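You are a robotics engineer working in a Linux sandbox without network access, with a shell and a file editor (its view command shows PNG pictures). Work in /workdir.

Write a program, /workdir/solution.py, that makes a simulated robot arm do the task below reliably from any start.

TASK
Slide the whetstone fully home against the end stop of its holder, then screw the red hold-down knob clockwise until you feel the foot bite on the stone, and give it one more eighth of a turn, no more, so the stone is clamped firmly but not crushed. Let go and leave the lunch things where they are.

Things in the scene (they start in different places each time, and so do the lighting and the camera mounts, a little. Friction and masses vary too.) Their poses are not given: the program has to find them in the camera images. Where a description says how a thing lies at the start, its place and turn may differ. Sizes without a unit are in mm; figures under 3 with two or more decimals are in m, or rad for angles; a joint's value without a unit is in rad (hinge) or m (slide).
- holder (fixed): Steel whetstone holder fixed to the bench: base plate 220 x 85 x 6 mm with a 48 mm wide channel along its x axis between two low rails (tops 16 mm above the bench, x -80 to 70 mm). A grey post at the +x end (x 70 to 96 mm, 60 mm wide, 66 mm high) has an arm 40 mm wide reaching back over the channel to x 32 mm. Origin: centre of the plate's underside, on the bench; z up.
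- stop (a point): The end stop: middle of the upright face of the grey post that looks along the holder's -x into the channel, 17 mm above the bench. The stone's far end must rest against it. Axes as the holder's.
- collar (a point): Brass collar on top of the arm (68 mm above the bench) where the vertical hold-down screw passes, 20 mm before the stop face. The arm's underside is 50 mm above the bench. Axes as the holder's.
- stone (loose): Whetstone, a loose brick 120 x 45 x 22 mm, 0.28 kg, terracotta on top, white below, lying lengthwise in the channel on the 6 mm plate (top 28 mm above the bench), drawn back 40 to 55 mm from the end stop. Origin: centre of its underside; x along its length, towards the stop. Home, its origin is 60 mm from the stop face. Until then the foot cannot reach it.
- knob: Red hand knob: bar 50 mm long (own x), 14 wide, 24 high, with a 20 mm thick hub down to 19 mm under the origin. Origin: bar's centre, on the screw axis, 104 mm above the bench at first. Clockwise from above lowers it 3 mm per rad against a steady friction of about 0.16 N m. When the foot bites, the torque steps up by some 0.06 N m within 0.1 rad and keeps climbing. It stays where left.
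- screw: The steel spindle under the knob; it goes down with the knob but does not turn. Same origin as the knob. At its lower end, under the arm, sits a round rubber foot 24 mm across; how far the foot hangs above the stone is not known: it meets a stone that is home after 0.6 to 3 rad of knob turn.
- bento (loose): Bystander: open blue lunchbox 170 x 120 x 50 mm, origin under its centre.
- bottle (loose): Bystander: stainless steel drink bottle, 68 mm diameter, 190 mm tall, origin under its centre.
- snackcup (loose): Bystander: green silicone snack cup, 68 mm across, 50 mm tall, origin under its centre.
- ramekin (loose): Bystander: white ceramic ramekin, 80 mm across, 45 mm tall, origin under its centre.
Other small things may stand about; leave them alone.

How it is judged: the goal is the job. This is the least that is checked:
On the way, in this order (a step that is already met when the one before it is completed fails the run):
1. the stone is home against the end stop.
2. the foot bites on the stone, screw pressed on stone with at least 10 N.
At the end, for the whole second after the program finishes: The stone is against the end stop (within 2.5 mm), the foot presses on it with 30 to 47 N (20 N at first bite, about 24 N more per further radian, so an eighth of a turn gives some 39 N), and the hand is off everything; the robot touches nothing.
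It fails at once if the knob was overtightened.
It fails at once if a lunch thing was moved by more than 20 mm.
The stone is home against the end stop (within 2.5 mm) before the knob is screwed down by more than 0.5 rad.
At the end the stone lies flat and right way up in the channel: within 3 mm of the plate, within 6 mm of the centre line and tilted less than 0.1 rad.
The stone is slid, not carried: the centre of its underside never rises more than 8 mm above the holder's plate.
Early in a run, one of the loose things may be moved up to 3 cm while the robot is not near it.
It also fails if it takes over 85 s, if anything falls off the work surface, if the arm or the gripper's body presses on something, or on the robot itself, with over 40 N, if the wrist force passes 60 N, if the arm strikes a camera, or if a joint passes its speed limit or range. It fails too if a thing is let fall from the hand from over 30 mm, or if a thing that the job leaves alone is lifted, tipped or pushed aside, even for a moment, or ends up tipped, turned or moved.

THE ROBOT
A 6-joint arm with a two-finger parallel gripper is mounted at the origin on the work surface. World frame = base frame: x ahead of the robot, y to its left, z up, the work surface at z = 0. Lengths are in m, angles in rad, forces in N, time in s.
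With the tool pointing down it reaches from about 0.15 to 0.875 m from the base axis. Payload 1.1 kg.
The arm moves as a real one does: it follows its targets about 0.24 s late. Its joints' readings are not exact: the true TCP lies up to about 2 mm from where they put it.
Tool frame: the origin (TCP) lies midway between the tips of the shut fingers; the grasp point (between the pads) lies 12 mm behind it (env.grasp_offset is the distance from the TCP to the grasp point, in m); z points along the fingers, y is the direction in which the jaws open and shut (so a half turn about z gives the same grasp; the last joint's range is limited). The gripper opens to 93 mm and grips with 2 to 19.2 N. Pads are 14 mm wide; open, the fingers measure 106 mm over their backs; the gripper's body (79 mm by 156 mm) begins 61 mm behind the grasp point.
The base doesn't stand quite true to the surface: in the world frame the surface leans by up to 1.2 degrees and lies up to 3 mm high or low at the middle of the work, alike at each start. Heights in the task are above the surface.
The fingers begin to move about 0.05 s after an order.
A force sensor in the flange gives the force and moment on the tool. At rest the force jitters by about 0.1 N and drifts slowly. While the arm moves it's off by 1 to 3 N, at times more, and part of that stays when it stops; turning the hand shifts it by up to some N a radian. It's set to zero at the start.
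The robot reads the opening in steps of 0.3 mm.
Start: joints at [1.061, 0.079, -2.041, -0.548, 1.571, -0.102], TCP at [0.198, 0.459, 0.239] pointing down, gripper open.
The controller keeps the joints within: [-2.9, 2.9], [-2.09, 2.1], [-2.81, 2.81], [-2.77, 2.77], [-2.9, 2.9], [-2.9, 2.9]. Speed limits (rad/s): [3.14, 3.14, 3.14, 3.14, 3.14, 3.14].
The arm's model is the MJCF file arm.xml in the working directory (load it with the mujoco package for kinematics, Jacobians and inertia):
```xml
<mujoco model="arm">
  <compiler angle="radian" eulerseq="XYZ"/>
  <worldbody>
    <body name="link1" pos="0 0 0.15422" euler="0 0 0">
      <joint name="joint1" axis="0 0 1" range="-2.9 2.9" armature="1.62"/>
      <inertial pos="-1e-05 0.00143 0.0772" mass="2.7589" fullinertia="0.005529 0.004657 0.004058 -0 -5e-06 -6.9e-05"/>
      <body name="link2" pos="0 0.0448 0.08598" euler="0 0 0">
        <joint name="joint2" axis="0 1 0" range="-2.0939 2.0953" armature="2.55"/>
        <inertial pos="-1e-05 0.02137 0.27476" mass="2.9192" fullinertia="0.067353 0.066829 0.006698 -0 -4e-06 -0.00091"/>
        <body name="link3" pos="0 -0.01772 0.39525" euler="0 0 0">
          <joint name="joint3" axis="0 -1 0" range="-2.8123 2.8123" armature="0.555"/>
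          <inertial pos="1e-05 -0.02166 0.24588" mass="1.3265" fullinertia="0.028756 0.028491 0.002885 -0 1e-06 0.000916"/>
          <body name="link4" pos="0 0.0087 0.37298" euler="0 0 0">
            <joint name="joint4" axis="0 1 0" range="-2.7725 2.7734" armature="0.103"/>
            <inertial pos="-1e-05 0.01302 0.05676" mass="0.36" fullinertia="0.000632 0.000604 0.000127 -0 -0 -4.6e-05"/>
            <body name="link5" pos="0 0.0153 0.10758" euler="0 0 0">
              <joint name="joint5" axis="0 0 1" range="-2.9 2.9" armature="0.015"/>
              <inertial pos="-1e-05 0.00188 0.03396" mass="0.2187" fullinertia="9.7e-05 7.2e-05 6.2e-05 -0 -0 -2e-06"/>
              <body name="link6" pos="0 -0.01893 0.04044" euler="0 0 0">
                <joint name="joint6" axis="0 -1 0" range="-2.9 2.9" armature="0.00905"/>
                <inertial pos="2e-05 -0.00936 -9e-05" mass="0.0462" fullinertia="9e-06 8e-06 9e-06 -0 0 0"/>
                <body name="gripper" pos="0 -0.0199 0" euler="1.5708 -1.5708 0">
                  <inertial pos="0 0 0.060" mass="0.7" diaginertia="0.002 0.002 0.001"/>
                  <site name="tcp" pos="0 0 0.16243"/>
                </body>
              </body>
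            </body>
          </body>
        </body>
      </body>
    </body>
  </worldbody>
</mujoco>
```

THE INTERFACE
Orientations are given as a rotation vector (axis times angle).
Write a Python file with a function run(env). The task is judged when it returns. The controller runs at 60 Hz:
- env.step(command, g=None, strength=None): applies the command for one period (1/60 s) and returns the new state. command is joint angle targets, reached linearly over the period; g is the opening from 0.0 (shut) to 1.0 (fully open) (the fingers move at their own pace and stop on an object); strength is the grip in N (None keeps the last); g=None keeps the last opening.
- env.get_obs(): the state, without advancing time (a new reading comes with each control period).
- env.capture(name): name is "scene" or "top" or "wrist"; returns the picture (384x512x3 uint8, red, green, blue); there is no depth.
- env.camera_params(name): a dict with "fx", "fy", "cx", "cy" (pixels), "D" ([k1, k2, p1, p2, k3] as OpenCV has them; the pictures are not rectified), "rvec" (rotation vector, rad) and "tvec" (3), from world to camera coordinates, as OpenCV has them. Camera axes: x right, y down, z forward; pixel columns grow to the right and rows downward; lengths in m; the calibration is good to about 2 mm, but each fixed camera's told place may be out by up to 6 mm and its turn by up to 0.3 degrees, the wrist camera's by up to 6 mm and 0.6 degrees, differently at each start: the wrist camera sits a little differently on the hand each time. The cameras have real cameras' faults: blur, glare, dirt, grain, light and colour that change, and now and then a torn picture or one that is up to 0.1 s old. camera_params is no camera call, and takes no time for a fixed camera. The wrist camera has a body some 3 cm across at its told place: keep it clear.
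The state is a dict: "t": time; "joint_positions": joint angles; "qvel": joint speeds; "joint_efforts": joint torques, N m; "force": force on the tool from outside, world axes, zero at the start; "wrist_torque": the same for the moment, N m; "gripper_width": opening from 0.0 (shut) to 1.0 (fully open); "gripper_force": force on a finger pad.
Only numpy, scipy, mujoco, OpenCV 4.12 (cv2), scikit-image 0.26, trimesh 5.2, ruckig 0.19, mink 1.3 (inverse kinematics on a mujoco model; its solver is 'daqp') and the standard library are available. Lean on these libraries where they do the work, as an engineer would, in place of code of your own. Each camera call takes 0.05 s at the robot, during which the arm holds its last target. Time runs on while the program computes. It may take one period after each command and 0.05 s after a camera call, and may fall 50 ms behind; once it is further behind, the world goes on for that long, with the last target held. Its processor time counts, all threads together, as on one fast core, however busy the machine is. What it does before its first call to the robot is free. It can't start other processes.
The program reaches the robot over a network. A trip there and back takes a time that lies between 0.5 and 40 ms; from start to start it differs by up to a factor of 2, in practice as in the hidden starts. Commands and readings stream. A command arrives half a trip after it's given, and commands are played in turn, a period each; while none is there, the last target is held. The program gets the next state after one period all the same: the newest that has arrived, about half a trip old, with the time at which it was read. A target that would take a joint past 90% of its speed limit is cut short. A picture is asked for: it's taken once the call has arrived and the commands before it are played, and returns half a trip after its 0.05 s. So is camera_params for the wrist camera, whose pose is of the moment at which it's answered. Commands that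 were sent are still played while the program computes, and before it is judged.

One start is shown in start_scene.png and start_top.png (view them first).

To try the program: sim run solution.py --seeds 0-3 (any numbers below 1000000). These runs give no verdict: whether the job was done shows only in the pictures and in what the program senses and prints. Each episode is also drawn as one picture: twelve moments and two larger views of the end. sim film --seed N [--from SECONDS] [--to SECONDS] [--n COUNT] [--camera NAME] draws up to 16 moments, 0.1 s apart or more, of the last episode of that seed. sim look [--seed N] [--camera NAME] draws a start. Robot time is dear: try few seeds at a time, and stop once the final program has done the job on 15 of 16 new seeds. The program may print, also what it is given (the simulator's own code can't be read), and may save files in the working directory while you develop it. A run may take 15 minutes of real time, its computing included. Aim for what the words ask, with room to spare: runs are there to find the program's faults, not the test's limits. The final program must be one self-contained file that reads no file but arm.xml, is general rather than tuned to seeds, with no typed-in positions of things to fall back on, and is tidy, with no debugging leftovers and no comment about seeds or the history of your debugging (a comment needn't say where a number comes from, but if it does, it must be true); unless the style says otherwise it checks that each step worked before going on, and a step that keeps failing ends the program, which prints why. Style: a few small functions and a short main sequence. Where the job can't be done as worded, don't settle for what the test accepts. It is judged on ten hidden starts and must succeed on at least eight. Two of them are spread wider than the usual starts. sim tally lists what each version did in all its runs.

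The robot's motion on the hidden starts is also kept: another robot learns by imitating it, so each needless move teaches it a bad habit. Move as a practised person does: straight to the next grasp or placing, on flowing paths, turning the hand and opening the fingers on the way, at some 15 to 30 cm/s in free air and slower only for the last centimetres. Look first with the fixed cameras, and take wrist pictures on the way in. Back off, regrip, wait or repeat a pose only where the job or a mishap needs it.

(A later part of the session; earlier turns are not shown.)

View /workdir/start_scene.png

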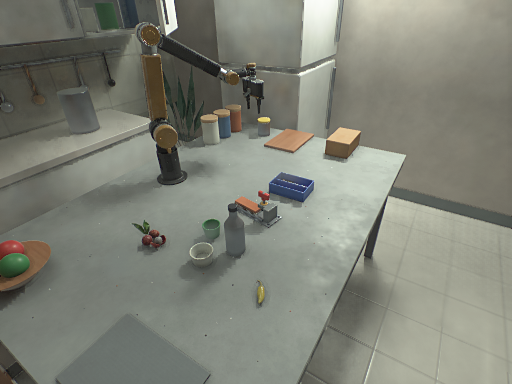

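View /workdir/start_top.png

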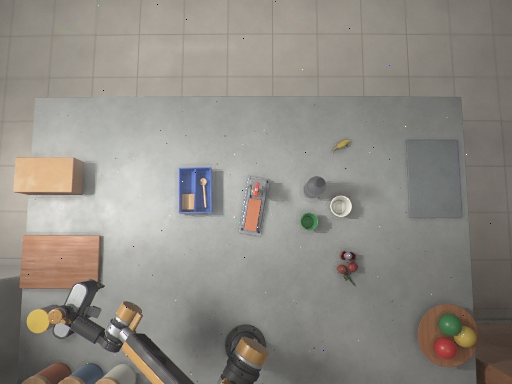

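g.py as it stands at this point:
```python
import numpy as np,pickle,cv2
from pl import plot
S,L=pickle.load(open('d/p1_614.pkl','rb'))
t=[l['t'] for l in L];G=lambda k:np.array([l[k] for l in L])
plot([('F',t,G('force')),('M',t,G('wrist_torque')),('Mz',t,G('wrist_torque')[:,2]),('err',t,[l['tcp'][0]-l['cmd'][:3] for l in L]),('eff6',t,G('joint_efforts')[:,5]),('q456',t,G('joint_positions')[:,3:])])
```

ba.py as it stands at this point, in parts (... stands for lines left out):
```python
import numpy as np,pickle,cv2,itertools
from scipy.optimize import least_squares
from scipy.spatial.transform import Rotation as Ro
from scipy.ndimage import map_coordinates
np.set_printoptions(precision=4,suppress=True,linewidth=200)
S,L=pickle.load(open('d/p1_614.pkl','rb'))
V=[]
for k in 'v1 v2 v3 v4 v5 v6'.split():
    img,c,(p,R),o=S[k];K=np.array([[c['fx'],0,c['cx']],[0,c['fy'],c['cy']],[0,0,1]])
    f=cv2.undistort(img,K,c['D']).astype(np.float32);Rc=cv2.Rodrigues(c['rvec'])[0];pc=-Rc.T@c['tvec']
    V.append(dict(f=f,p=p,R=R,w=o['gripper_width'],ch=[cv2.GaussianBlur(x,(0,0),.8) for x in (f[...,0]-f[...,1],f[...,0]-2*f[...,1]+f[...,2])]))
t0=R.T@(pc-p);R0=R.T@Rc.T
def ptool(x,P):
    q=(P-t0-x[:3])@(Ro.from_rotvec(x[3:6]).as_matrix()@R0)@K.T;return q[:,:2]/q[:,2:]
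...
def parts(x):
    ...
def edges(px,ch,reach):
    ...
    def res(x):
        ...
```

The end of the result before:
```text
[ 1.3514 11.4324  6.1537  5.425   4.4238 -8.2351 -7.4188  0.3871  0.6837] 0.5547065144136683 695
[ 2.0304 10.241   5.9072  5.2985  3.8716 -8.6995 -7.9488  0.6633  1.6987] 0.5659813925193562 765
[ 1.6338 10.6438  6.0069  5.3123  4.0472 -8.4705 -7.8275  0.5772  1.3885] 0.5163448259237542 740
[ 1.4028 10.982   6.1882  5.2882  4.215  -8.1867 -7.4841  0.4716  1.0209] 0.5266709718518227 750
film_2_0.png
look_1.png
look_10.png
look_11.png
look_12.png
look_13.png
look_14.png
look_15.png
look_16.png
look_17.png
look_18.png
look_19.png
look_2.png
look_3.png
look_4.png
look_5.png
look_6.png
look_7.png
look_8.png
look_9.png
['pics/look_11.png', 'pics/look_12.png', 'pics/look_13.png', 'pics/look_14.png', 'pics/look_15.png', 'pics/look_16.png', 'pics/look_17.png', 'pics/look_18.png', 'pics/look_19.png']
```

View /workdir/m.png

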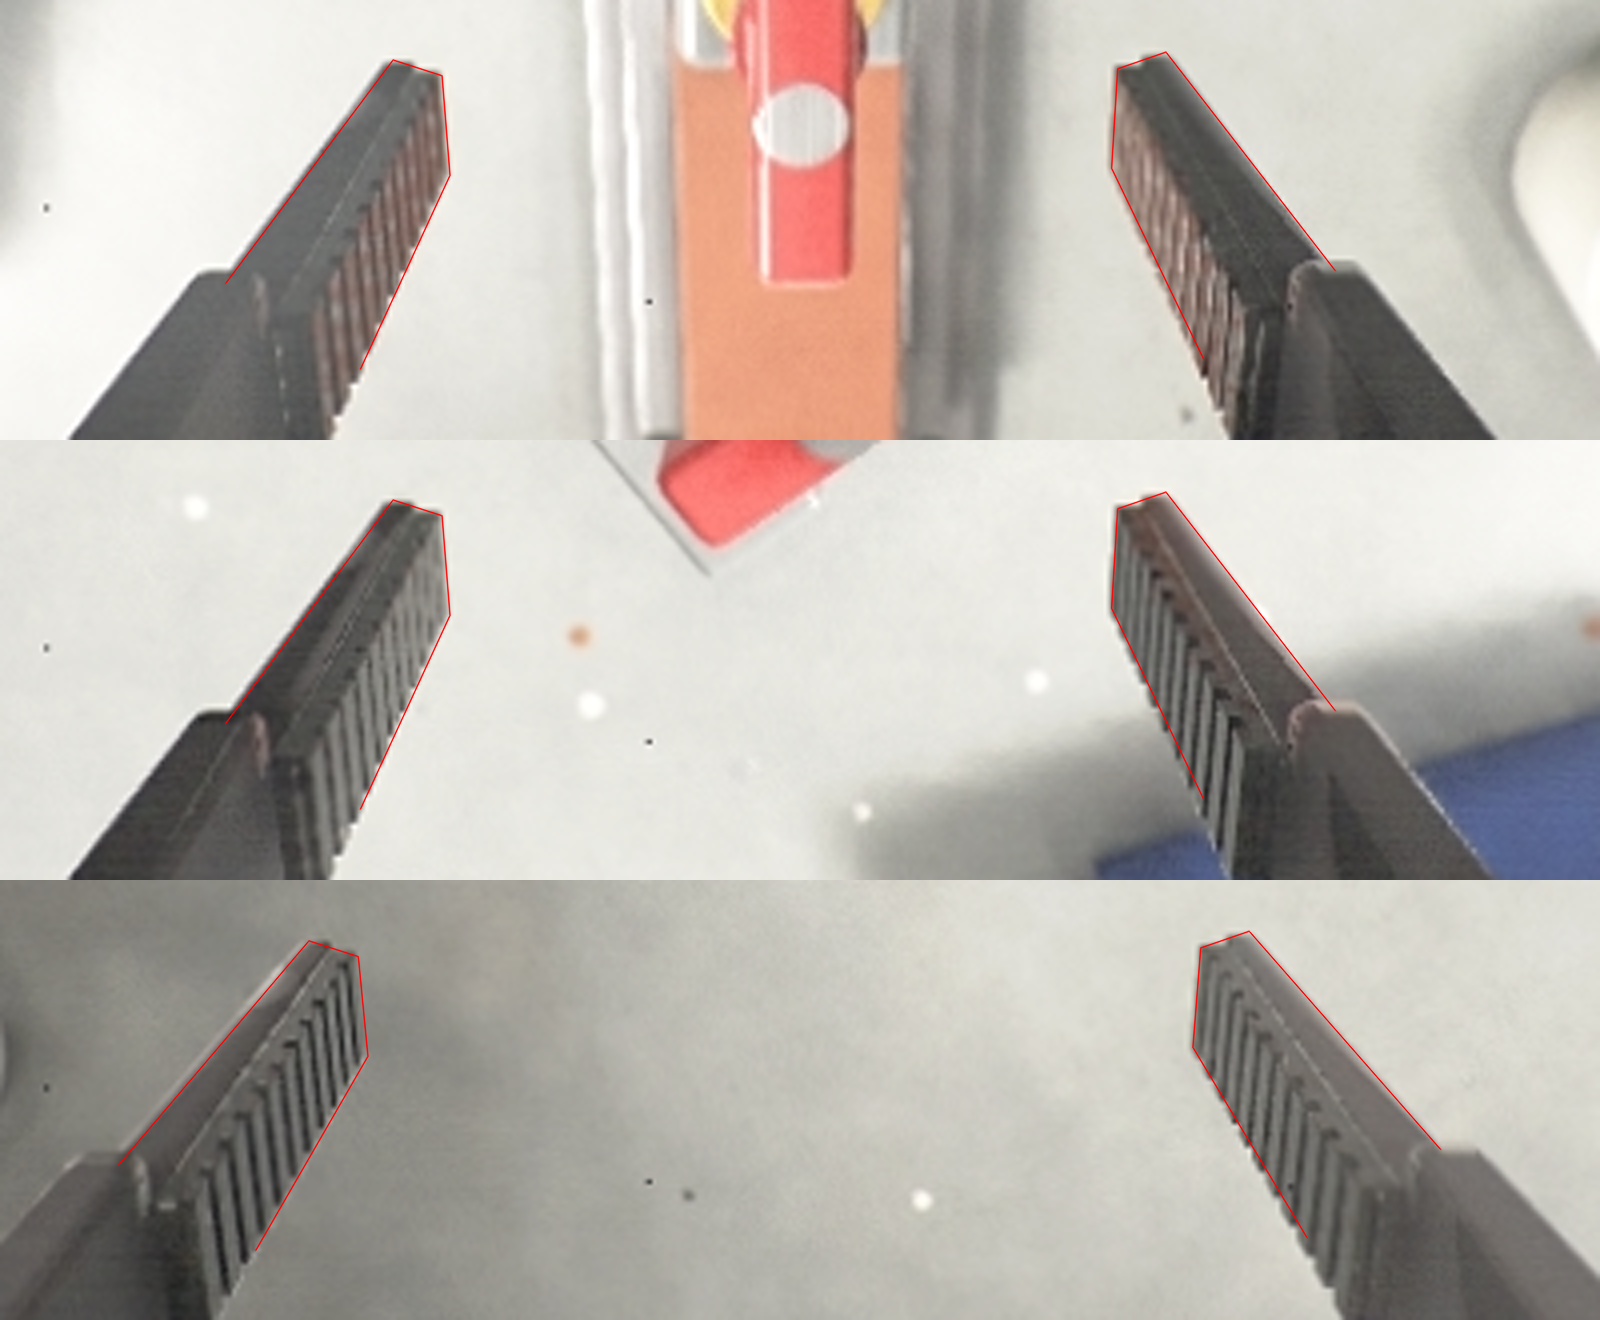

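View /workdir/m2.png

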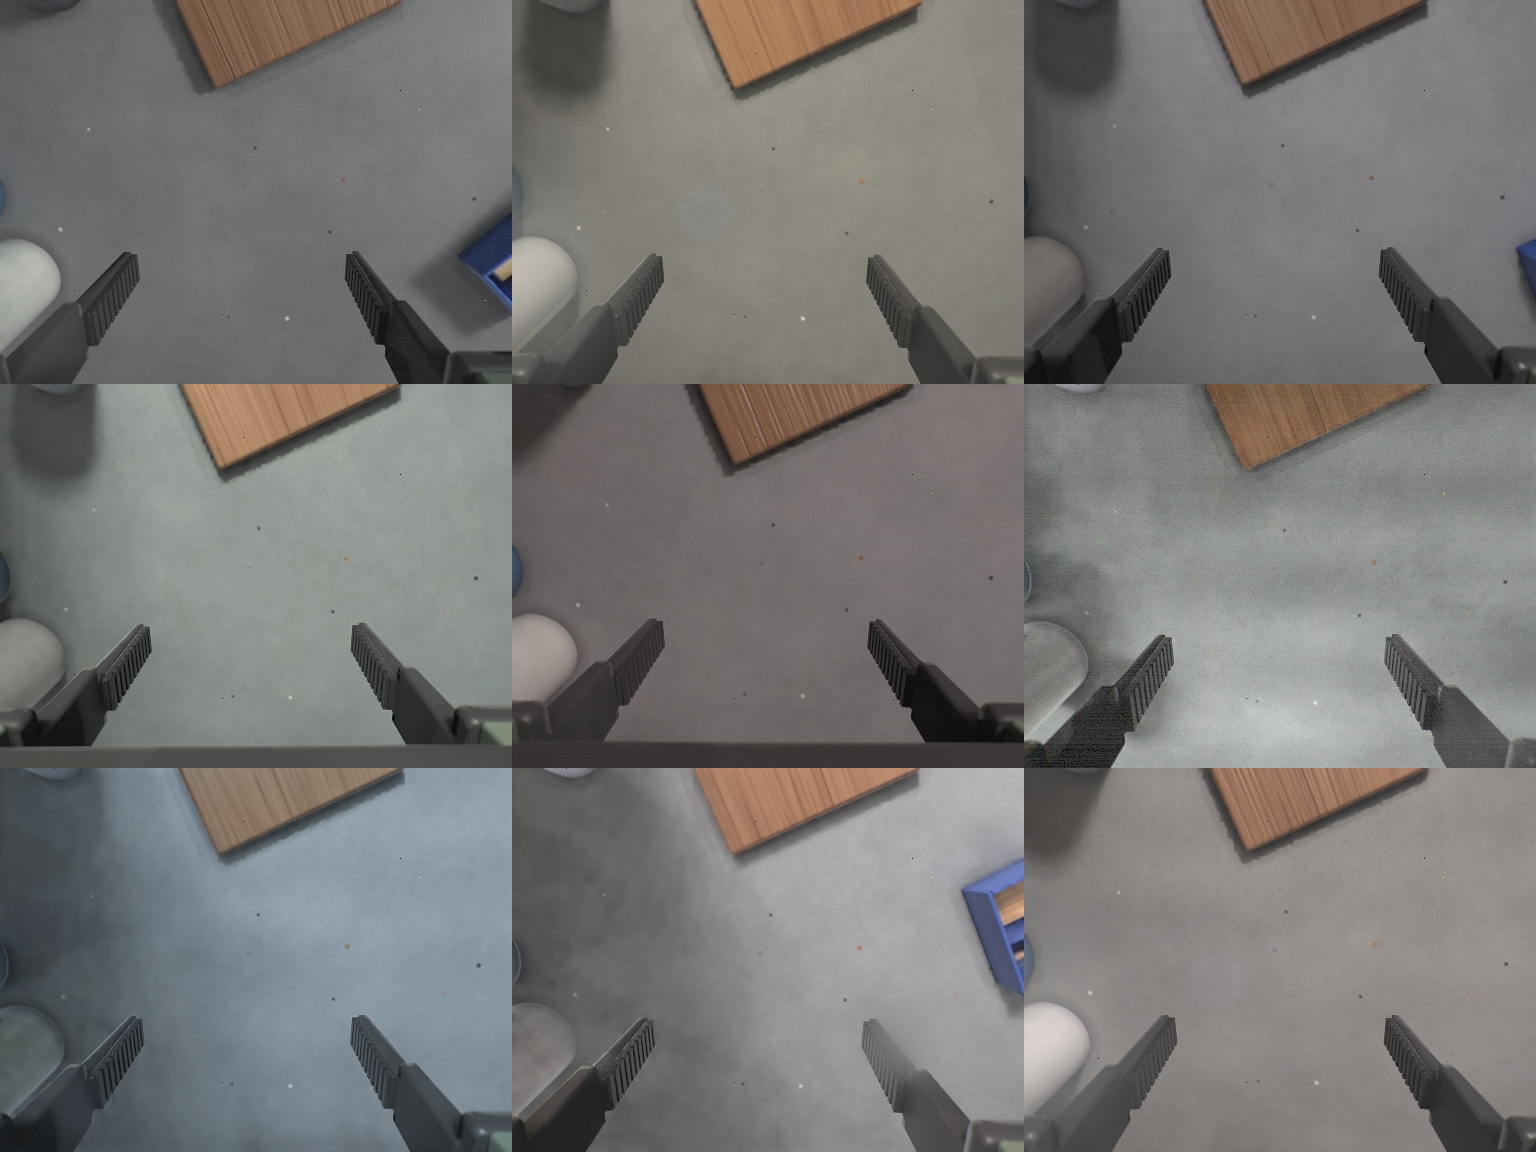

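```bash
cd /workdir; cat > solution.py <<'E'
"""Push the whetstone home with the shut fingertips, then clamp it by turning the knob by its ends."""
import itertools

import cv2
import mink
import mujoco
import numpy as np
from ruckig import InputParameter, Ruckig, Trajectory
from scipy.ndimage import map_coordinates
from scipy.optimize import least_squares
from scipy.spatial.transform import Rotation

cv2.setNumThreads(1)

DT = 1 / 60
TRIES = 3

# Places on the holder are measured from the bench under the screw axis, x towards the end stop.
STONE_LENGTH, STONE_WIDTH, STONE_TOP = 0.120, 0.045, 0.028
STONE_HOME, STONE_DRAWN_BACK = -0.040, -0.0875  # x of the stone's centre
KNOB_LENGTH, KNOB_TOP = 0.050, 0.116
PITCH = 0.003  # m per rad
EARLIEST_BITE, LATEST_BITE, EXTRA_TURN = 0.6, 3.0, np.pi / 4

# Outlines as the wrist camera sees them; the boxes are a little undersize for their rounded edges.
UNIT_BOX = np.array(list(itertools.product((-0.5, 0.5), (-0.5, 0.5), (0, -1))))
STONE_BOX = UNIT_BOX * [0.119, 0.0449, 0.0094] + [0, 0, STONE_TOP]
KNOB_BOX = UNIT_BOX * [0.048, 0.012, 0.0231] + [0, 0, KNOB_TOP]
FINGER_EDGE = np.array([[1.4, 11.5, -34], [6.2, 5.8, 1], [4.2, 0.5, 1], [-8.2, 0.5, 1], [-7.5, 0.5, -34]]) / 1000

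JAW_SPAN, FINGERTIP = 0.093, 0.006
KNOB_OPENING, GRIP = 0.8, 19.0
PUSH_HEIGHT, PUSH_LEAN = 0.017, -0.2  # leaning back keeps the gripper's body clear of the knob
KNOB_HOVER, KNOB_GRASP = KNOB_TOP + 0.024, KNOB_TOP - 0.021
FAST, SLOW, CREEP, ACCEL = 0.27, 0.07, 0.009, 0.9
TURN_RATE, TURN_ACCEL, WRIST_LIMIT = 0.8, 3.0, 2.6
STOP_FORCE, BUMP_FORCE, BITE_STEP = 8.0, 25.0, 0.04


class Failed(Exception):
    """A step of the job could not be done."""


# ---------------------------------------------------------------- motion

def ramp(length, speed):
    """Progress from 0 to 1 in each period of a smooth move, and the periods spent speeding up."""
    goal, curve = InputParameter(1), Trajectory(1)
    goal.target_position, goal.max_velocity = [length], [speed]
    goal.max_acceleration, goal.max_jerk = [ACCEL], [10 * ACCEL]
    Ruckig(1).calculate(goal, curve)
    progress = np.array([curve.at_time(t)[0][0] for t in np.arange(DT, curve.duration + DT, DT)]) / length
    return progress, int(min(curve.duration - length / speed, curve.duration / 2) / DT)


class Arm:
    """Streams hand poses (x, y, z, yaw, lean about the hand's x axis) to the robot."""

    def __init__(self, env):
        self.env = env
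        model = mujoco.MjModel.from_xml_path("arm.xml")
        self.target, self.sensed = mink.Configuration(model), mink.Configuration(model)
        self.task = mink.FrameTask("tcp", "site", position_cost=1.0, orientation_cost=0.3)
        self.obs = env.get_obs()
        self.target.update(self.obs["joint_positions"])
        self.forces = [self.obs["force"]]
        hand = self.hand()
        self.pose = np.r_[hand[:3, 3], np.arctan2(hand[1, 0], hand[0, 0]), 0.0]

    def hand(self):
        self.sensed.update(self.obs["joint_positions"])
        return self.sensed.get_transform_frame_to_world("tcp", "site").as_matrix()

    def force(self):
        return np.median(self.forces[-3:], axis=0)

    def step(self, pose, opening=None):
        self.pose = np.array(pose)
        turn = mink.SO3.from_rpy_radians(np.pi + pose[4], 0, pose[3])
        self.task.set_target(mink.SE3.from_rotation_and_translation(turn, self.pose[:3]))
        self.target.integrate_inplace(mink.solve_ik(self.target, [self.task], DT, "daqp", 1e-8), DT)
        if np.linalg.norm(self.task.compute_error(self.target)) > 0.01:
            raise Failed("the holder is out of the arm's reach")
        self.obs = self.env.step(self.target.q, opening, GRIP)
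        self.forces.append(self.obs["force"])

    def hold(self, seconds, opening=None):
        for _ in range(round(seconds / DT)):
            self.step(self.pose, opening)

    def glide(self, *legs, opening=None, until=lambda: False):
        """Follow (pose, speed) legs, blending each into the next. True if `until` ended the move."""
        moves = np.diff([self.pose] + [pose for pose, _ in legs], axis=0)
        path, last_blend = np.array([self.pose]), 0
        for move, (_, speed) in zip(moves, legs):
            progress, blend = ramp(max(np.linalg.norm(move[:3]), 0.15 * abs(move[3:]).max(), 1e-4), speed)
            overlap = min(blend, last_blend)
            path = np.pad(path, ((0, len(progress) - overlap), (0, 0)), "edge")
            path[-len(progress):] += np.outer(progress, move)
            last_blend = blend
        start_force = self.force()
        for pose in path[1:]:
            self.step(pose, opening)
            if until():
                return True
            if np.linalg.norm(self.force() - start_force) > BUMP_FORCE + np.linalg.norm(start_force):
                raise Failed("the hand ran into something")
        return False

    def set_jaws(self, opening):
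        """Work the fingers until they come to rest; returns the gap between them."""
        self.hold(0.1, opening)
        for _ in range(20):
            before = self.obs["gripper_width"]
            self.hold(0.08)
            if abs(self.obs["gripper_width"] - before) < 0.005:
                break
        return self.obs["gripper_width"] * JAW_SPAN


# ---------------------------------------------------------------- vision

def transform(rvec, shift):
    matrix = np.eye(4)
    matrix[:3, :3], matrix[:3, 3] = Rotation.from_rotvec(rvec).as_matrix(), shift
    return matrix


def apply(matrix, points):
    return points @ matrix[:3, :3].T + matrix[:3, 3]


class Picture:
    """An undistorted picture, as maps in which the fingers, the stone and the knob stand out."""

    def __init__(self, env, name, lens):
        self.K = np.array([[lens["fx"], 0, lens["cx"]], [0, lens["fy"], lens["cy"]], [0, 0, 1]])
        image = cv2.undistort(env.capture(name), self.K, lens["D"])
        r, g, b = cv2.split(cv2.GaussianBlur(np.float32(image), (0, 0), 0.8))
        self.light, self.orange, self.red = (r + g + b) / 3, r - g, r - 2 * g + b

    def pixels(self, to_camera, points):
        rays = apply(to_camera, points) @ self.K.T
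        return rays[:, :2] / rays[:, 2:]

    def on_plane(self, to_camera, pixels, height):
        camera = np.linalg.inv(to_camera)
        rays = np.c_[pixels, np.ones(len(pixels))] @ (camera[:3, :3] @ np.linalg.inv(self.K)).T
        return camera[:3, 3] + rays * (height - camera[2, 3]) / rays[:, 2:]


def sample(image, pixels):
    return map_coordinates(image, [pixels[..., 1], pixels[..., 0]], order=1, mode="nearest")


def silhouette(corners):
    """Indices that walk once round the convex outline of projected corners."""
    order = cv2.convexHull(np.float32(corners), returnPoints=False).ravel()
    return np.r_[order, order[0]]


def edge_samples(corners, order):
    """Points along an outline, as weights on its corners, with their outward normals."""
    weights, normals, unit = [], [], np.eye(len(corners))
    for i, j in zip(order, order[1:]):
        du, dv = corners[j] - corners[i]
        length = np.hypot(du, dv)
        for t in np.arange(2.5, length - 2, 2.5) / length:
            weights.append((1 - t) * unit[i] + t * unit[j])
            normals.append([dv / length, -du / length])
    return np.array(weights), np.array(normals)


def match_whole(image, points, normals, reach):
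    """Shift a whole outline to where the map falls off most across it."""
    margin = 2 * reach + 1
    padded = np.pad(image, margin, "edge")

    def window(pixel):
        u, v = np.clip(np.rint(pixel).astype(int), -reach, np.add(image.shape[::-1], reach - 1)) + reach + 1
        return padded[v:v + margin, u:u + margin]

    score = sum(np.clip(window(p - 2 * n) - window(p + 2 * n), -30, 30) for p, n in zip(points, normals))
    v, u = np.unravel_index(score.argmax(), score.shape)
    return points + [u - reach, v - reach], np.ones(len(points))


def match_each(image, points, normals, reach):
    """Move each point along its normal to the steepest fall of the map; weak edges get no weight."""
    normals = normals[:, None]
    line = points[:, None] + np.arange(-reach, reach + 0.1, 0.25)[:, None] * normals
    fall = sample(image, line - normals) - sample(image, line + normals)
    strength = fall.max(axis=1)
    return line[np.arange(len(line)), fall.argmax(axis=1)], strength > max(3, 0.3 * np.median(strength))


def fit_outlines(images, project, orders, guess, spread, reach):
    """Fit the parameters of project() so that its outlines lie on edges. None if they don't."""
    x = guess
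    for match, radius in (match_whole, reach), (match_each, 5), (match_each, 3), (match_each, 2):
        edges = []
        for image, corners, order in zip(images, project(x), orders):
            weights, normals = edge_samples(corners, silhouette(corners) if order is None else order)
            edges.append((weights, normals, *match(image, weights @ corners, normals, radius)))

        def misses(x):
            return [((w @ corners - found) * n).sum(axis=1) * seen
                    for corners, (w, n, found, seen) in zip(project(x), edges)]

        x = least_squares(lambda x: np.concatenate(misses(x) + [(x - guess) / spread]), x,
                          loss="soft_l1", f_scale=0.7, x_scale=spread, ftol=1e-3, max_nfev=6).x
    support = min(np.mean((abs(miss) < 1.2) & edge[3]) for miss, edge in zip(misses(x), edges))
    return x if support > 0.45 else None


def keep_trying(attempt, complaint):
    for _ in range(TRIES):
        result = attempt()
        if result is not None:
            return result
    raise Failed(complaint)


class Holder:
    """Where the screw axis meets the bench, the channel's heading, and how stone and knob lie."""

    def __init__(self, origin, heading, stone_x, stone_y=0.0, knob_turn=0.0):
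        self.origin, self.heading = np.array(origin), heading
        self.stone_x, self.stone_y, self.knob_turn = stone_x, stone_y, knob_turn
        self.axes = Rotation.from_euler("z", heading).as_matrix()

    def pose(self, x, y, z, lean=0.0, turn=0.0):
        """A hand pose over the holder, with the jaws working along the channel."""
        return np.r_[self.origin + self.axes @ [x, y, z], self.heading + np.pi / 2 + turn, lean]


def find_holder(env):
    """Rough place from the top camera: a stone-sized terracotta patch with a red knob beyond one end."""
    lens = env.camera_params("top")
    picture, to_camera = Picture(env, "top", lens), transform(lens["rvec"], lens["tvec"])
    orange, red = (m / (picture.light + 10) for m in (picture.orange, picture.red))
    orange, red = orange - np.median(orange), red - np.median(red)
    disc = cv2.getStructuringElement(cv2.MORPH_ELLIPSE, (7, 7))
    best, least = None, 0.04
    for level in 0.1, 0.15, 0.22, 0.3, 0.4:
        mask = cv2.morphologyEx(np.uint8(orange > level), cv2.MORPH_OPEN, disc)
        for contour in cv2.findContours(mask, cv2.RETR_EXTERNAL, cv2.CHAIN_APPROX_SIMPLE)[0]:
            outline = picture.on_plane(to_camera, contour[:, 0], STONE_TOP)
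            centre, size, angle = cv2.minAreaRect(np.float32(outline[:, :2]))
            misfit = abs(max(size) - STONE_LENGTH) + 2 * abs(min(size) - STONE_WIDTH)
            axis = np.radians(angle + 90 * (size[0] < size[1]))
            for heading in (axis + [0, np.pi] + np.pi) % (2 * np.pi) - np.pi:
                along = np.array([np.cos(heading), np.sin(heading), 0])
                origin = np.r_[centre, 0] - STONE_DRAWN_BACK * along
                bar = origin + [0, 0, KNOB_TOP] + np.outer(np.linspace(-0.02, 0.04, 13), along)
                if misfit < least and sample(red, picture.pixels(to_camera, bar)).max() > 0.25:
                    best, least = Holder(origin, heading, STONE_DRAWN_BACK), misfit
    return best


def calibrate_wrist(arm, lens):
    """Hand-to-camera transform: the told one, corrected until the fingers show where they are."""
    picture = Picture(arm.env, "wrist", lens)
    told = transform(lens["rvec"], lens["tvec"]) @ arm.hand()
    finger = FINGER_EDGE + [0, arm.obs["gripper_width"] * JAW_SPAN / 2, 0]

    def mount(x):
        return told @ transform([0, 0, x[3]], x[:3])

    x = fit_outlines([-picture.light] * 2,
                     lambda x: [picture.pixels(mount(x), finger * [1, side, 1]) for side in (1, -1)],
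                     [[4, 3, 2, 1, 0], [0, 1, 2, 3, 4]], np.zeros(4), np.array([0.004, 0.004, 0.004, 0.007]), 22)
    return None if x is None else mount(x)


def measure_holder(arm, lens, mount, known, reach):
    """Refine the holder from the outlines of stone and knob in a wrist picture."""
    picture = Picture(arm.env, "wrist", lens)
    arm.obs = arm.env.get_obs()
    to_camera = mount @ np.linalg.inv(arm.hand())

    def project(x):
        holder = to_camera @ transform([x[4], x[5], 0], x[:3]) @ transform([0, 0, x[3]], 0)
        return [picture.pixels(holder @ transform([0, 0, x[8]], [x[6], x[7], 0]), STONE_BOX),
                picture.pixels(holder @ transform([0, 0, x[9]], 0), KNOB_BOX)]

    guess = np.r_[known.origin, known.heading, 0, 0, known.stone_x, 0, 0, known.knob_turn]
    spread = np.array([0.02, 0.02, 0.002, 0.05, 0.003, 0.003, 0.02, 0.0007, 0.005, 0.05])
    x = fit_outlines([picture.orange, picture.red], project, [None, None], guess, spread, reach)
    if x is None:
        return None
    origin = x[:3] + KNOB_TOP * np.array([x[5], -x[4], 0])
    return Holder(origin, x[3], x[6], x[7], x[9])


# ---------------------------------------------------------------- the job

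def push_stone(arm, holder):
    """Come down behind the stone and push it until the end stop is felt."""
    behind = STONE_LENGTH / 2 + FINGERTIP
    start, home = holder.stone_x - behind - 0.010, STONE_HOME - behind
    free = arm.force()

    def at(x, z=PUSH_HEIGHT):
        return holder.pose(x, holder.stone_y, z, PUSH_LEAN)

    if not arm.glide((at(start, STONE_TOP + 0.015), FAST), (at(start), SLOW), (at(home - 0.004), 0.05),
                     (at(home + 0.008), CREEP), opening=0.0,
                     until=lambda: (free - arm.force()) @ holder.axes[:, 0] > STOP_FORCE):
        raise Failed("the end stop was not felt")
    reached = (arm.hand()[:3, 3] - holder.origin) @ holder.axes[:, 0]
    holder.stone_x = reached + behind
    arm.glide((at(reached - 0.006), SLOW), (at(reached - 0.006, KNOB_HOVER + 0.005), FAST),
              (holder.pose(0, 0, KNOB_HOVER), 0.18))


def grip_knob(arm):
    gap = arm.set_jaws(0.0)
    if abs(gap - KNOB_LENGTH) > 0.004:
        raise Failed(f"the fingers closed to {gap * 1000:.0f} mm, not on the knob's ends")


def find_bite(angles, torques):
    """The angle at which the torque stepped up, or None while it hasn't."""
    angles, torques = np.array(angles), np.array(torques)
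    places = np.arange(max(EARLIEST_BITE - 0.1, angles[-1] - 0.5), angles[-1] - 0.17, 0.02)
    if len(places) < 4:
        return None
    offset = angles - places[:, None]
    before, after = (abs(offset + 0.13) < 0.08), (abs(offset - 0.11) < 0.06)
    steps = after @ torques / np.maximum(after.sum(axis=1), 1) - before @ torques / np.maximum(before.sum(axis=1), 1)
    steps[~(after.any(axis=1) & before.any(axis=1))] = 0
    peak = steps.argmax()
    return places[peak] if steps[peak] > BITE_STEP and peak < len(places) - 3 else None


def screw_down(arm, goal, feel):
    """Turn clockwise, following the thread down; returns the angle that the wrist had no room for.

    With `feel`, `goal` is only a limit, and the turn ends EXTRA_TURN past the bite."""
    start, wrist = arm.pose, arm.obs["joint_positions"][5]
    room, turned, rate, angles, torques = WRIST_LIMIT - wrist, 0.0, 0.0, [], []
    while (left := min(goal, room) - turned) > 1e-4:
        rate = min(TURN_RATE, rate + TURN_ACCEL * DT, np.sqrt(2 * TURN_ACCEL * left), left / DT)
        turned += rate * DT
        arm.step(start - turned * np.array([0, 0, PITCH, 1, 0]))
        if abs(arm.obs["gripper_width"] * JAW_SPAN - KNOB_LENGTH) > 0.006:
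            raise Failed("the knob slipped in the fingers")
        angles.append(arm.obs["joint_positions"][5] - wrist)
        torques.append(arm.obs["wrist_torque"][2])
        if feel and (bite := find_bite(angles, torques)) is not None:
            goal, feel = bite + EXTRA_TURN, False
            print("bite", bite, angles[-1], turned)
    if feel:
        raise Failed("the foot's bite was not felt")
    arm.hold(0.3)
    return goal - turned


def clamp_stone(arm, holder):
    arm.glide((holder.pose(0, 0, KNOB_GRASP, turn=holder.knob_turn), 0.1), opening=KNOB_OPENING)
    arm.hold(0.15)
    grip_knob(arm)
    left = screw_down(arm, LATEST_BITE + 0.65, feel=True)
    if left > 0.05:
        arm.set_jaws(KNOB_OPENING)
        arm.glide((arm.pose + [0, 0, 0, np.pi, 0], FAST))
        arm.hold(0.4)
        grip_knob(arm)
        screw_down(arm, left, feel=False)
    if arm.set_jaws(KNOB_OPENING) < KNOB_LENGTH + 0.01:
        raise Failed("the fingers did not let go of the knob")
    arm.glide((arm.pose + [0, 0, 0.08, 0, 0], 0.2))
    arm.hold(0.2)


def do_job(arm):
    holder = keep_trying(lambda: find_holder(arm.env), "the top camera shows no stone and knob")
    lens = arm.env.camera_params("wrist")
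    mount = keep_trying(lambda: calibrate_wrist(arm, lens), "the wrist camera does not show the fingers")

    def look(reach, opening):
        arm.hold(0.3, opening)
        return keep_trying(lambda: measure_holder(arm, lens, mount, holder, reach),
                           "the wrist camera does not show stone and knob")

    for _ in range(TRIES):
        arm.glide((holder.pose(-0.15, 0.02, 0.2, PUSH_LEAN), FAST), opening=0.0)
        holder = look(55, 0.0)
        push_stone(arm, holder)
        holder = look(15, KNOB_OPENING)
        if abs(holder.stone_x - STONE_HOME) < 0.004:
            return clamp_stone(arm, holder)
    raise Failed("the stone does not go home")


def run(env):
    try:
        do_job(Arm(env))
        print("Done: the stone is home and clamped.")
    except Failed as why:
        print(f"Stopped: {why}.")
E
cat > off.py <<'E'
import pickle,time,glob,numpy as np,cv2,solution as s
np.set_printoptions(precision=4,suppress=True,linewidth=200)
S,L=pickle.load(open('d/p1_614.pkl','rb'))
class Env:
    def __init__(s,k,img=None): s.k=k;s.img=img
    def get_obs(s): return S[s.k][3]
    def capture(s,n): return S[s.k][0] if s.img is None else s.img
    def camera_params(s,n): return S[s.k][1]
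t=time.time();H=s.find_holder(Env('top'));print(H.origin,H.heading,time.time()-t)
lens=S['start'][1]
a=s.Arm(Env('start'));t=time.time();M=s.calibrate_wrist(a,lens);print(np.linalg.inv(M)[:3,3],time.time()-t)
for k in 'v1 v2 v3 v4 v5 v6'.split():
    t=time.time();h=s.measure_holder(s.Arm(Env(k)),lens,M,H,55);print(k,h and (h.origin,h.heading,h.stone_x,h.stone_y,h.knob_turn),time.time()-t)
for i in range(11,20):
    M=s.calibrate_wrist(s.Arm(Env('start',cv2.imread(f'pics/look_{i}.png')[...,::-1].copy())),lens);print(i,None if M is None else np.linalg.inv(M)[:3,3])
for i in range(1,9):
    H=s.find_holder(Env('top',cv2.imread(f'pics/look_{i}.png')[...,::-1].copy()));print(H and (H.origin,H.heading))
E
python off.py
```

```text
[ 0.6965 -0.0864  0.    ] -0.36420871751511186 0.01949596405029297
[ 0.0733  0.0023 -0.1392] 0.020626544952392578
v1 (array([ 0.6909, -0.0899, -0.0003]), np.float64(-0.3925717283084784), np.float64(-0.09163108290902301), np.float64(0.0004027288175018292), np.float64(-0.014326942772293048)) 0.041439056396484375
v2 None 0.04036879539489746
v3 (array([ 0.6841, -0.0859,  0.0003]), np.float64(-0.38908382296958444), np.float64(-0.08394594081771832), np.float64(0.000907741291096576), np.float64(0.002596812016327586)) 0.04242372512817383
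v4 (array([ 0.6848, -0.0855,  0.0001]), np.float64(-0.3876339387469892), np.float64(-0.08301814615511714), np.float64(5.2360699462493514e-05), np.float64(9.012754175959396e-05)) 0.03781580924987793
v5 None 0.041407108306884766
v6 (array([ 0.6853, -0.0847, -0.0031]), np.float64(-0.39574457236388344), np.float64(-0.09074810297684587), np.float64(0.0006378638351928555), np.float64(0.008028824516495732)) 0.04687213897705078
11 [ 0.0723  0.0067 -0.1401]
12 [ 0.0747  0.0013 -0.1422]
13 [ 0.0698  0.0033 -0.1389]
14 [ 0.069   0.0034 -0.1463]
15 [ 0.0657  0.0009 -0.144 ]
16 [ 0.0701  0.0013 -0.1366]
17 [ 0.0701  0.0053 -0.1397]
18 [ 0.0715  0.0047 -0.1394]
19 [ 0.0699 -0.0001 -0.1397]
(array([ 0.6961, -0.0879,  0.    ]), np.float64(-0.39334915932081316))
(array([0.5742, 0.0385, 0.    ]), np.float64(0.3817472644794506))
(array([ 0.5001, -0.0868,  0.    ]), np.float64(2.791151014171792))
(array([ 0.5539, -0.0434,  0.    ]), np.float64(0.04599982443542183))
(array([0.6645, 0.0026, 0.    ]), np.float64(-0.3670600309362051))
(array([ 0.6438, -0.004 ,  0.    ]), np.float64(-0.16842416629100931))
(array([ 0.4915, -0.0553,  0.    ]), np.float64(3.025028489522006))
(array([0.6786, 0.0576, 0.    ]), np.float64(-0.2570774700283849))
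```

```bash
cd /workdir; cat > viz.py <<'E'
import numpy as np,cv2,solution as s
REC=[]
_f=s.fit_outlines
def fit(images,project,orders,guess,spread,reach):
    xs=[];ls=s.least_squares
    def spy(*a,**k):
        r=ls(*a,**k);xs.append(r.x);return r
    s.least_squares=spy;x=_f(images,project,orders,guess,spread,reach);s.least_squares=ls
    REC.append((images,project,orders,xs,x is not None));return x
s.fit_outlines=fit
def draw(rec,z=2,all=False):
    images,project,orders,xs,ok=rec
    im=np.dstack([np.clip(60+images[1]*1.2,0,255),np.clip(60+images[0]*1.5,0,255),np.clip(60+images[0]*1.5,0,255)]) if orders[0] is None else np.dstack([-images[0]]*3)
    im=cv2.resize(np.uint8(im),None,fx=z,fy=z)
    for x,col in ((xs[0],(0,160,0)),(xs[-1],(0,0,255)))[0 if all else 1:]:
        for c,o in zip(project(x),orders):
            cv2.polylines(im,[np.int32(((c[s.silhouette(c) if o is None else o]+.5)*z-.5)*16)],False,col,1,cv2.LINE_AA,4)
    return im
E
cat >> off.py <<'E'
for r in viz.REC[1:5]: print(np.array(r[3]))
cv2.imwrite('m.png',np.vstack([viz.draw(r,3,True)[350:850] for r in (viz.REC[1],viz.REC[2],viz.REC[4])]))
cv2.imwrite('m2.png',np.vstack([np.hstack([viz.draw(r,2)[470:700,130:900] for r in viz.REC[k:k+2]]) for k in (7,9,11,13)]))
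E
sed -i '1s/$/,viz/' off.py; python off.py | tail -16
```

View /workdir/m.png

View /workdir/m2.png

```text
[[ 0.6947 -0.0885  0.     -0.3635  0.     -0.     -0.088  -0.     -0.     -0.    ]
 [ 0.6915 -0.0875  0.     -0.366   0.     -0.     -0.0913  0.     -0.     -0.0001]
 [ 0.6921 -0.0894  0.     -0.3897  0.0011 -0.0012 -0.0926 -0.     -0.0002 -0.007 ]
 [ 0.6909 -0.0898 -0.0003 -0.3926  0.0005 -0.0003 -0.0916  0.0004  0.0015 -0.0143]]
[[ 0.6869 -0.0852 -0.0001 -0.3603 -0.     -0.     -0.093  -0.     -0.     -0.0001]
 [ 0.6866 -0.0847 -0.0001 -0.3722 -0.     -0.     -0.0883 -0.     -0.0001 -0.0004]
 [ 0.6864 -0.0844 -0.0001 -0.3744 -0.     -0.     -0.0861 -0.     -0.0001 -0.0002]
 [ 0.6862 -0.085  -0.0015 -0.3802 -0.0005  0.0001 -0.0849 -0.0004 -0.0019  0.0033]]
[[ 0.6883 -0.0856  0.     -0.38    0.     -0.0001 -0.0826  0.      0.     -0.0001]
 [ 0.6844 -0.0849  0.0001 -0.3827  0.     -0.0001 -0.0849  0.      0.     -0.0001]
 [ 0.6843 -0.0854  0.0001 -0.3884  0.0001 -0.0001 -0.0842  0.0001  0.     -0.0001]
 [ 0.6844 -0.086   0.0003 -0.3891 -0.0005 -0.0024 -0.0839  0.0009  0.0029  0.0026]]
[[ 0.6873 -0.0853  0.     -0.3798  0.     -0.0001 -0.0823  0.      0.     -0.0001]
 [ 0.686  -0.0851  0.     -0.3803  0.     -0.0001 -0.083   0.      0.     -0.0001]
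 [ 0.6853 -0.085   0.     -0.3806  0.     -0.0001 -0.0834  0.      0.     -0.0001]
 [ 0.6848 -0.0855  0.0001 -0.3876  0.0001 -0.0001 -0.083   0.0001  0.      0.0001]]
```

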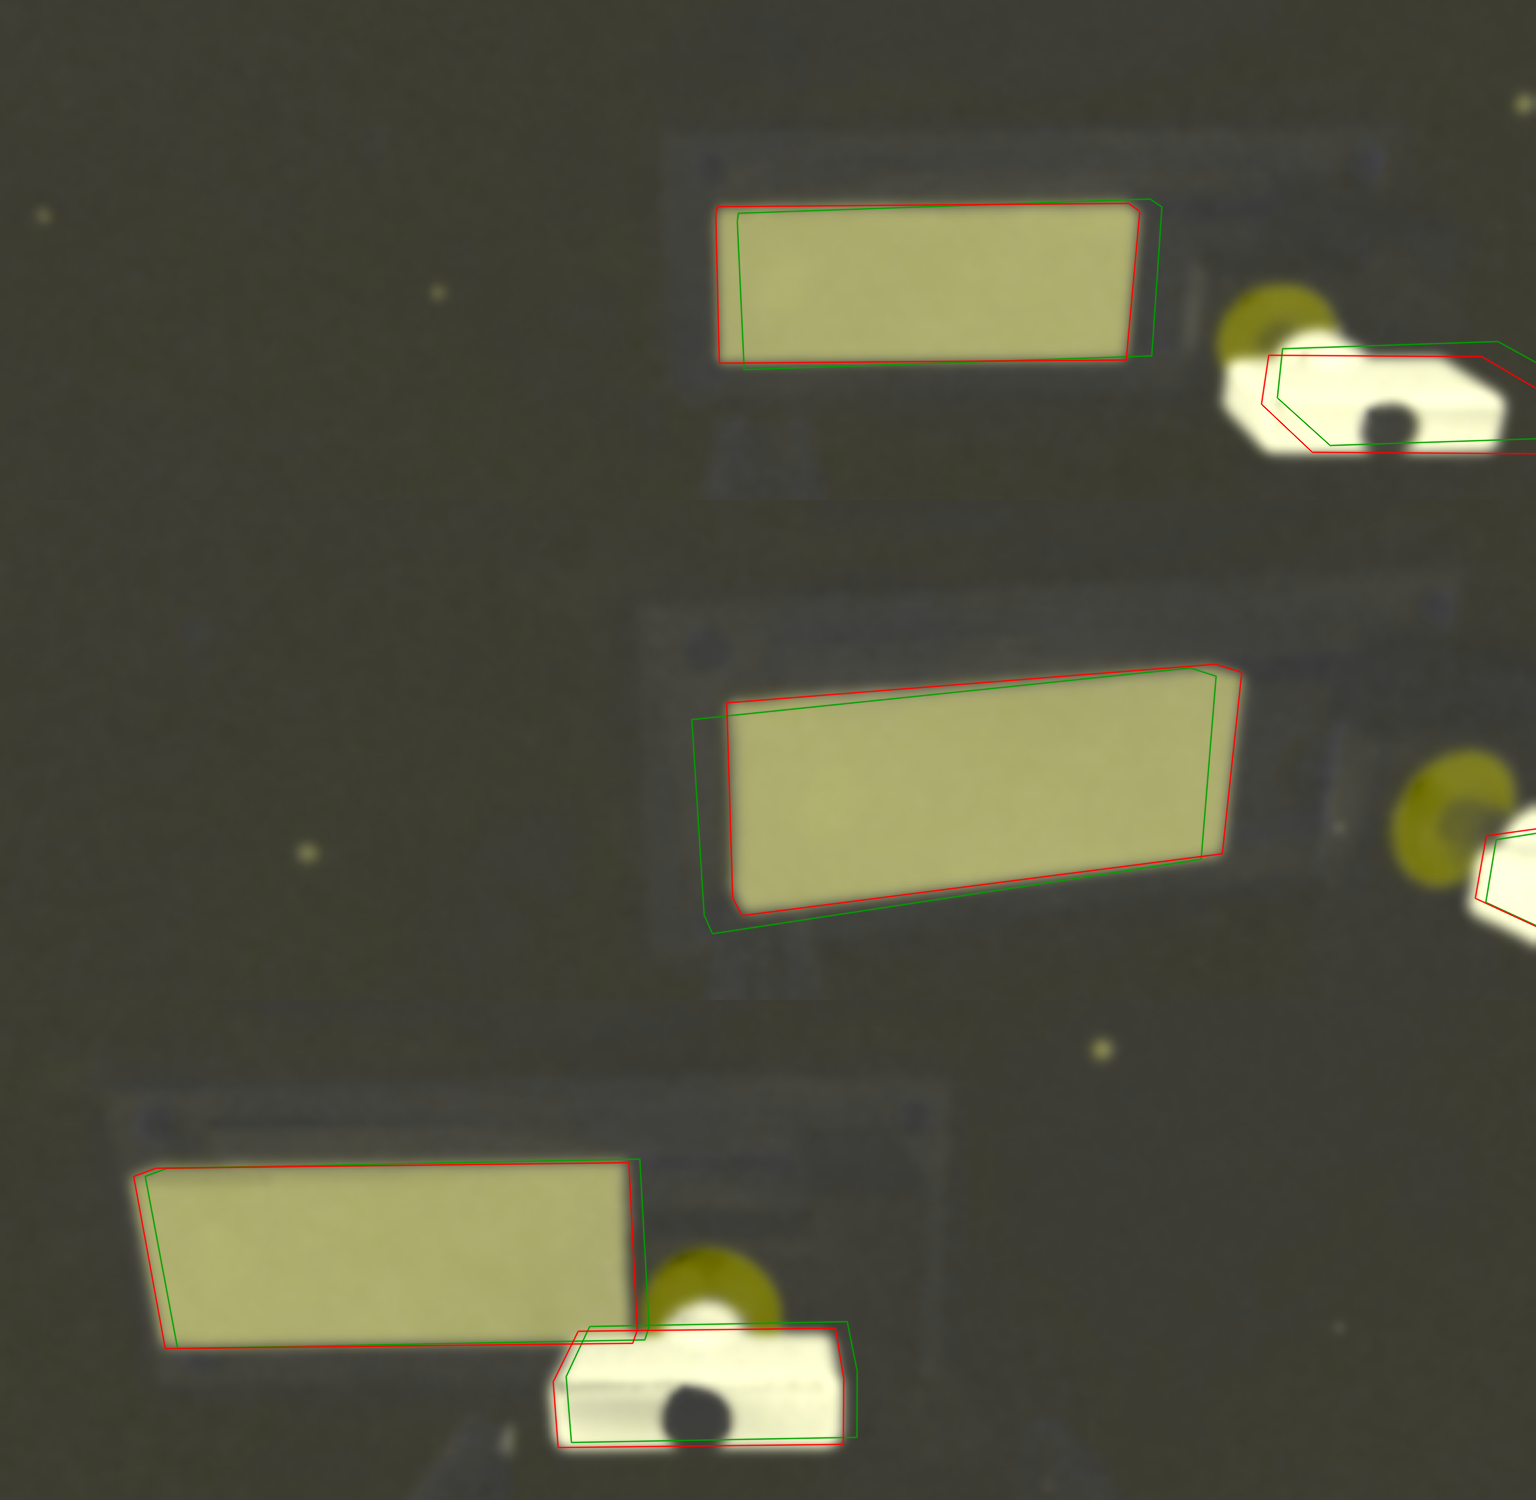

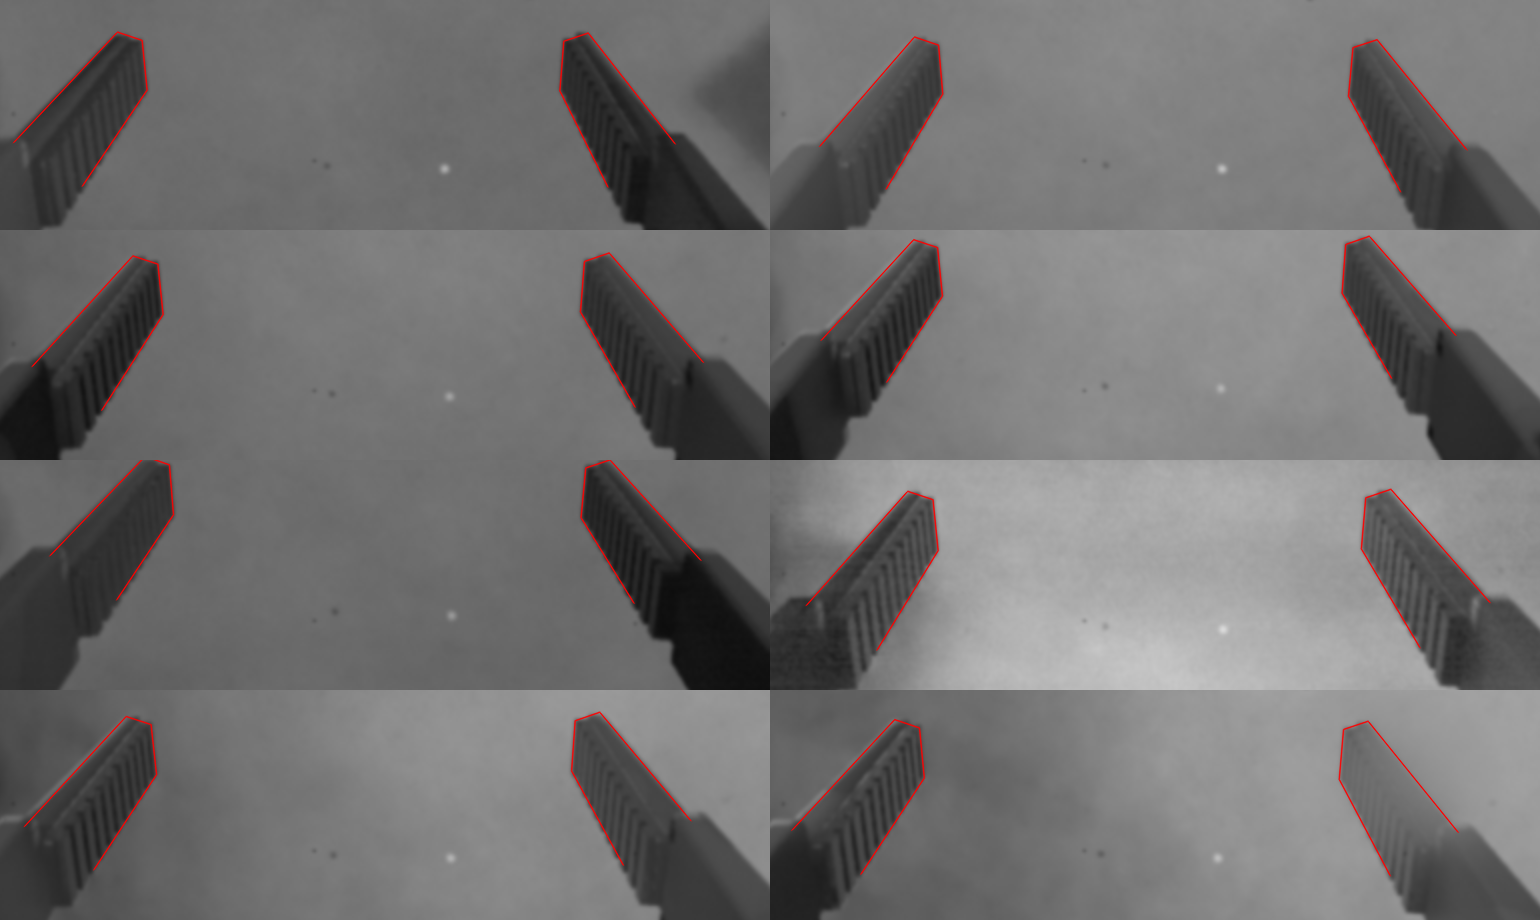

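```bash
cd /workdir; python - <<'E'
s=open('solution.py').read()
a=s.index('def fit_outlines');b=s.index('def keep_trying')
s=s[:a]+'''def fit_outlines(images, project, orders, guess, spread, reach):
    """Fit the parameters of project() so that its outlines lie on edges. None if they don't."""
    x = guess
    for match, radius, tolerance in ((match_whole, reach, np.inf), (match_each, 5, 3.0), (match_each, 3, 1.0),
                                     (match_each, 3, 0.7), (match_each, 2, 0.7)):
        edges = []
        for image, corners, order in zip(images, project(x), orders):
            weights, normals = edge_samples(corners, silhouette(corners) if order is None else order)
            found, seen = match(image, weights @ corners, normals, radius)
            miss = ((weights @ corners - found) * normals).sum(axis=1)
            edges.append((weights, normals, found, seen / np.hypot(1, miss / tolerance)))

        def misses(x):
            return np.concatenate([((weights @ corners - found) * normals).sum(axis=1) * trust
                                   for corners, (weights, normals, found, trust) in zip(project(x), edges)]
                                  + [(x - guess) / spread])

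        x = x + spread * least_squares(lambda step: misses(x + spread * step), 0 * x, method="lm", ftol=1e-2).x
    support = [np.average(trust > 0.5, weights=normals[:, axis] ** 2)
               for _, normals, _, trust in edges for axis in (0, 1)]
    return x if min(support) > 0.35 else None


'''+s[b:]
a=s.index("            for heading in (axis");b=s.index("    return best\n")
s=s[:a]+'''            if misfit < least:
                ends = [Holder(np.r_[centre - STONE_DRAWN_BACK * np.array([np.cos(h), np.sin(h)]), 0], h, STONE_DRAWN_BACK)
                        for h in (axis + [0, np.pi] + np.pi) % (2 * np.pi) - np.pi]
                holder = max(ends, key=knob_redness)
                if knob_redness(holder) > 0.15:
                    best, least = holder, misfit
'''+s[b:]
s=s.replace('''    best, least = None, 0.04
''','''
    def knob_redness(holder):
        bar = np.array([holder.pose(x, 0, KNOB_TOP)[:3] for x in np.linspace(-0.01, 0.03, 13)])
        return sample(red, picture.pixels(to_camera, bar)).mean()

    best, least = None, 0.04
''')
open('solution.py','w').write(s)
v=open('viz.py').read()
v=v.replace("r=ls(*a,**k);xs.append(r.x);return r","r=ls(*a,**k);xs.append((xs[-1] if xs else guess)+spread*r.x);return r")
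open('viz.py','w').write(v)
E
python off.py
```

```text
[ 0.6965 -0.0864  0.    ] -0.36420871751511186 0.017863988876342773
[ 0.0733  0.0021 -0.1393] 0.022910118103027344
v1 (array([ 0.6825, -0.0864, -0.0009]), np.float64(-0.39086216108497795), np.float64(-0.08234926944944247), np.float64(0.00043782139887105166), np.float64(-0.008944253249680297)) 0.03921866416931152
v2 None 0.04662132263183594
v3 (array([ 0.684 , -0.086 ,  0.0003]), np.float64(-0.3883436387419721), np.float64(-0.08381789495041532), np.float64(0.0008595057731546032), np.float64(0.004989506822544506)) 0.046425819396972656
v4 (array([ 0.6839, -0.0862, -0.0005]), np.float64(-0.3904853673566764), np.float64(-0.08418040020359957), np.float64(0.0007915693210691917), np.float64(-0.00021343286405857637)) 0.042189836502075195
v5 None 0.040119171142578125
v6 (array([ 0.685 , -0.085 , -0.0021]), np.float64(-0.39269143402474477), np.float64(-0.08198244736183297), np.float64(0.001003894043197836), np.float64(0.008434649565207729)) 0.046489715576171875
11 [ 0.0723  0.0067 -0.1401]
12 [ 0.0747  0.0014 -0.1422]
13 [ 0.0698  0.0032 -0.1389]
14 [ 0.069   0.0033 -0.1463]
15 [ 0.0657  0.001  -0.144 ]
16 [ 0.0701  0.0012 -0.1366]
17 [ 0.0701  0.0052 -0.1397]
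18 [ 0.0715  0.0047 -0.1394]
19 [ 0.0699 -0.0001 -0.1397]
(array([ 0.6961, -0.0879,  0.    ]), np.float64(-0.39334915932081316))
(array([0.5742, 0.0385, 0.    ]), np.float64(0.3817472644794506))
(array([ 0.6645, -0.1469,  0.    ]), np.float64(-0.3504416394180012))
(array([ 0.5539, -0.0434,  0.    ]), np.float64(0.04599982443542183))
(array([0.6645, 0.0026, 0.    ]), np.float64(-0.3670600309362051))
(array([ 0.6438, -0.004 ,  0.    ]), np.float64(-0.16842416629100931))
(array([ 0.6653, -0.0756,  0.    ]), np.float64(-0.11656416406778725))
(array([0.6786, 0.0576, 0.    ]), np.float64(-0.2570774700283849))
[[ 0.6819 -0.0849  0.0013 -0.3705 -0.0004 -0.0007 -0.082   0.0012  0.0049  0.0073]
 [ 0.6824 -0.0861 -0.0009 -0.3902  0.0016  0.0008 -0.0823  0.0003  0.0012 -0.006 ]
 [ 0.6824 -0.0863 -0.0009 -0.3907  0.0009  0.0007 -0.0823  0.0004  0.0016 -0.0086]
 [ 0.6824 -0.0863 -0.0009 -0.3908  0.0008  0.0005 -0.0824  0.0004  0.0017 -0.0096]
 [ 0.6824 -0.0863 -0.0009 -0.3909  0.0008  0.0005 -0.0823  0.0004  0.0017 -0.0089]]
[[ 0.6836 -0.0831 -0.002  -0.3641 -0.0018  0.0022 -0.0814 -0.0005 -0.0019 -0.0075]
 [ 0.6836 -0.0824 -0.0006 -0.378  -0.0025 -0.0017 -0.0815 -0.0016 -0.007   0.019 ]
 [ 0.6842 -0.083  -0.001  -0.3794 -0.002   0.0004 -0.0822 -0.0014 -0.0064  0.0267]
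 [ 0.6845 -0.0833 -0.0011 -0.3798 -0.0018  0.0008 -0.0827 -0.0014 -0.0062  0.0282]
 [ 0.6847 -0.0834 -0.0011 -0.3799 -0.0018  0.0007 -0.0829 -0.0013 -0.0061  0.0299]]
[[ 0.6847 -0.086   0.0001 -0.3732  0.0005  0.0001 -0.0853  0.0017  0.0071  0.0077]
 [ 0.6844 -0.0858  0.0004 -0.3872  0.0002 -0.0025 -0.0839  0.0008  0.0032  0.0026]
 [ 0.6842 -0.086   0.0003 -0.3884 -0.0002 -0.0017 -0.0839  0.0009  0.0034  0.0034]
 [ 0.6842 -0.086   0.0003 -0.3883 -0.     -0.0014 -0.0838  0.0009  0.0034  0.0046]
 [ 0.6842 -0.086   0.0003 -0.3883  0.     -0.0014 -0.0838  0.0009  0.0034  0.005 ]]
[[ 0.6842 -0.0854 -0.     -0.3749  0.0007 -0.0003 -0.0848  0.0021  0.0088  0.0093]
 [ 0.6842 -0.086  -0.0004 -0.3895  0.0002 -0.0019 -0.0842  0.0007  0.0028  0.0021]
 [ 0.6841 -0.0862 -0.0005 -0.3901 -0.0003 -0.0014 -0.0842  0.0008  0.0032  0.0005]
 [ 0.6841 -0.0862 -0.0005 -0.3904 -0.0002 -0.0013 -0.0842  0.0008  0.0032 -0.0006]
 [ 0.6841 -0.0862 -0.0005 -0.3905 -0.0003 -0.0012 -0.0842  0.0008  0.0031 -0.0002]]
```

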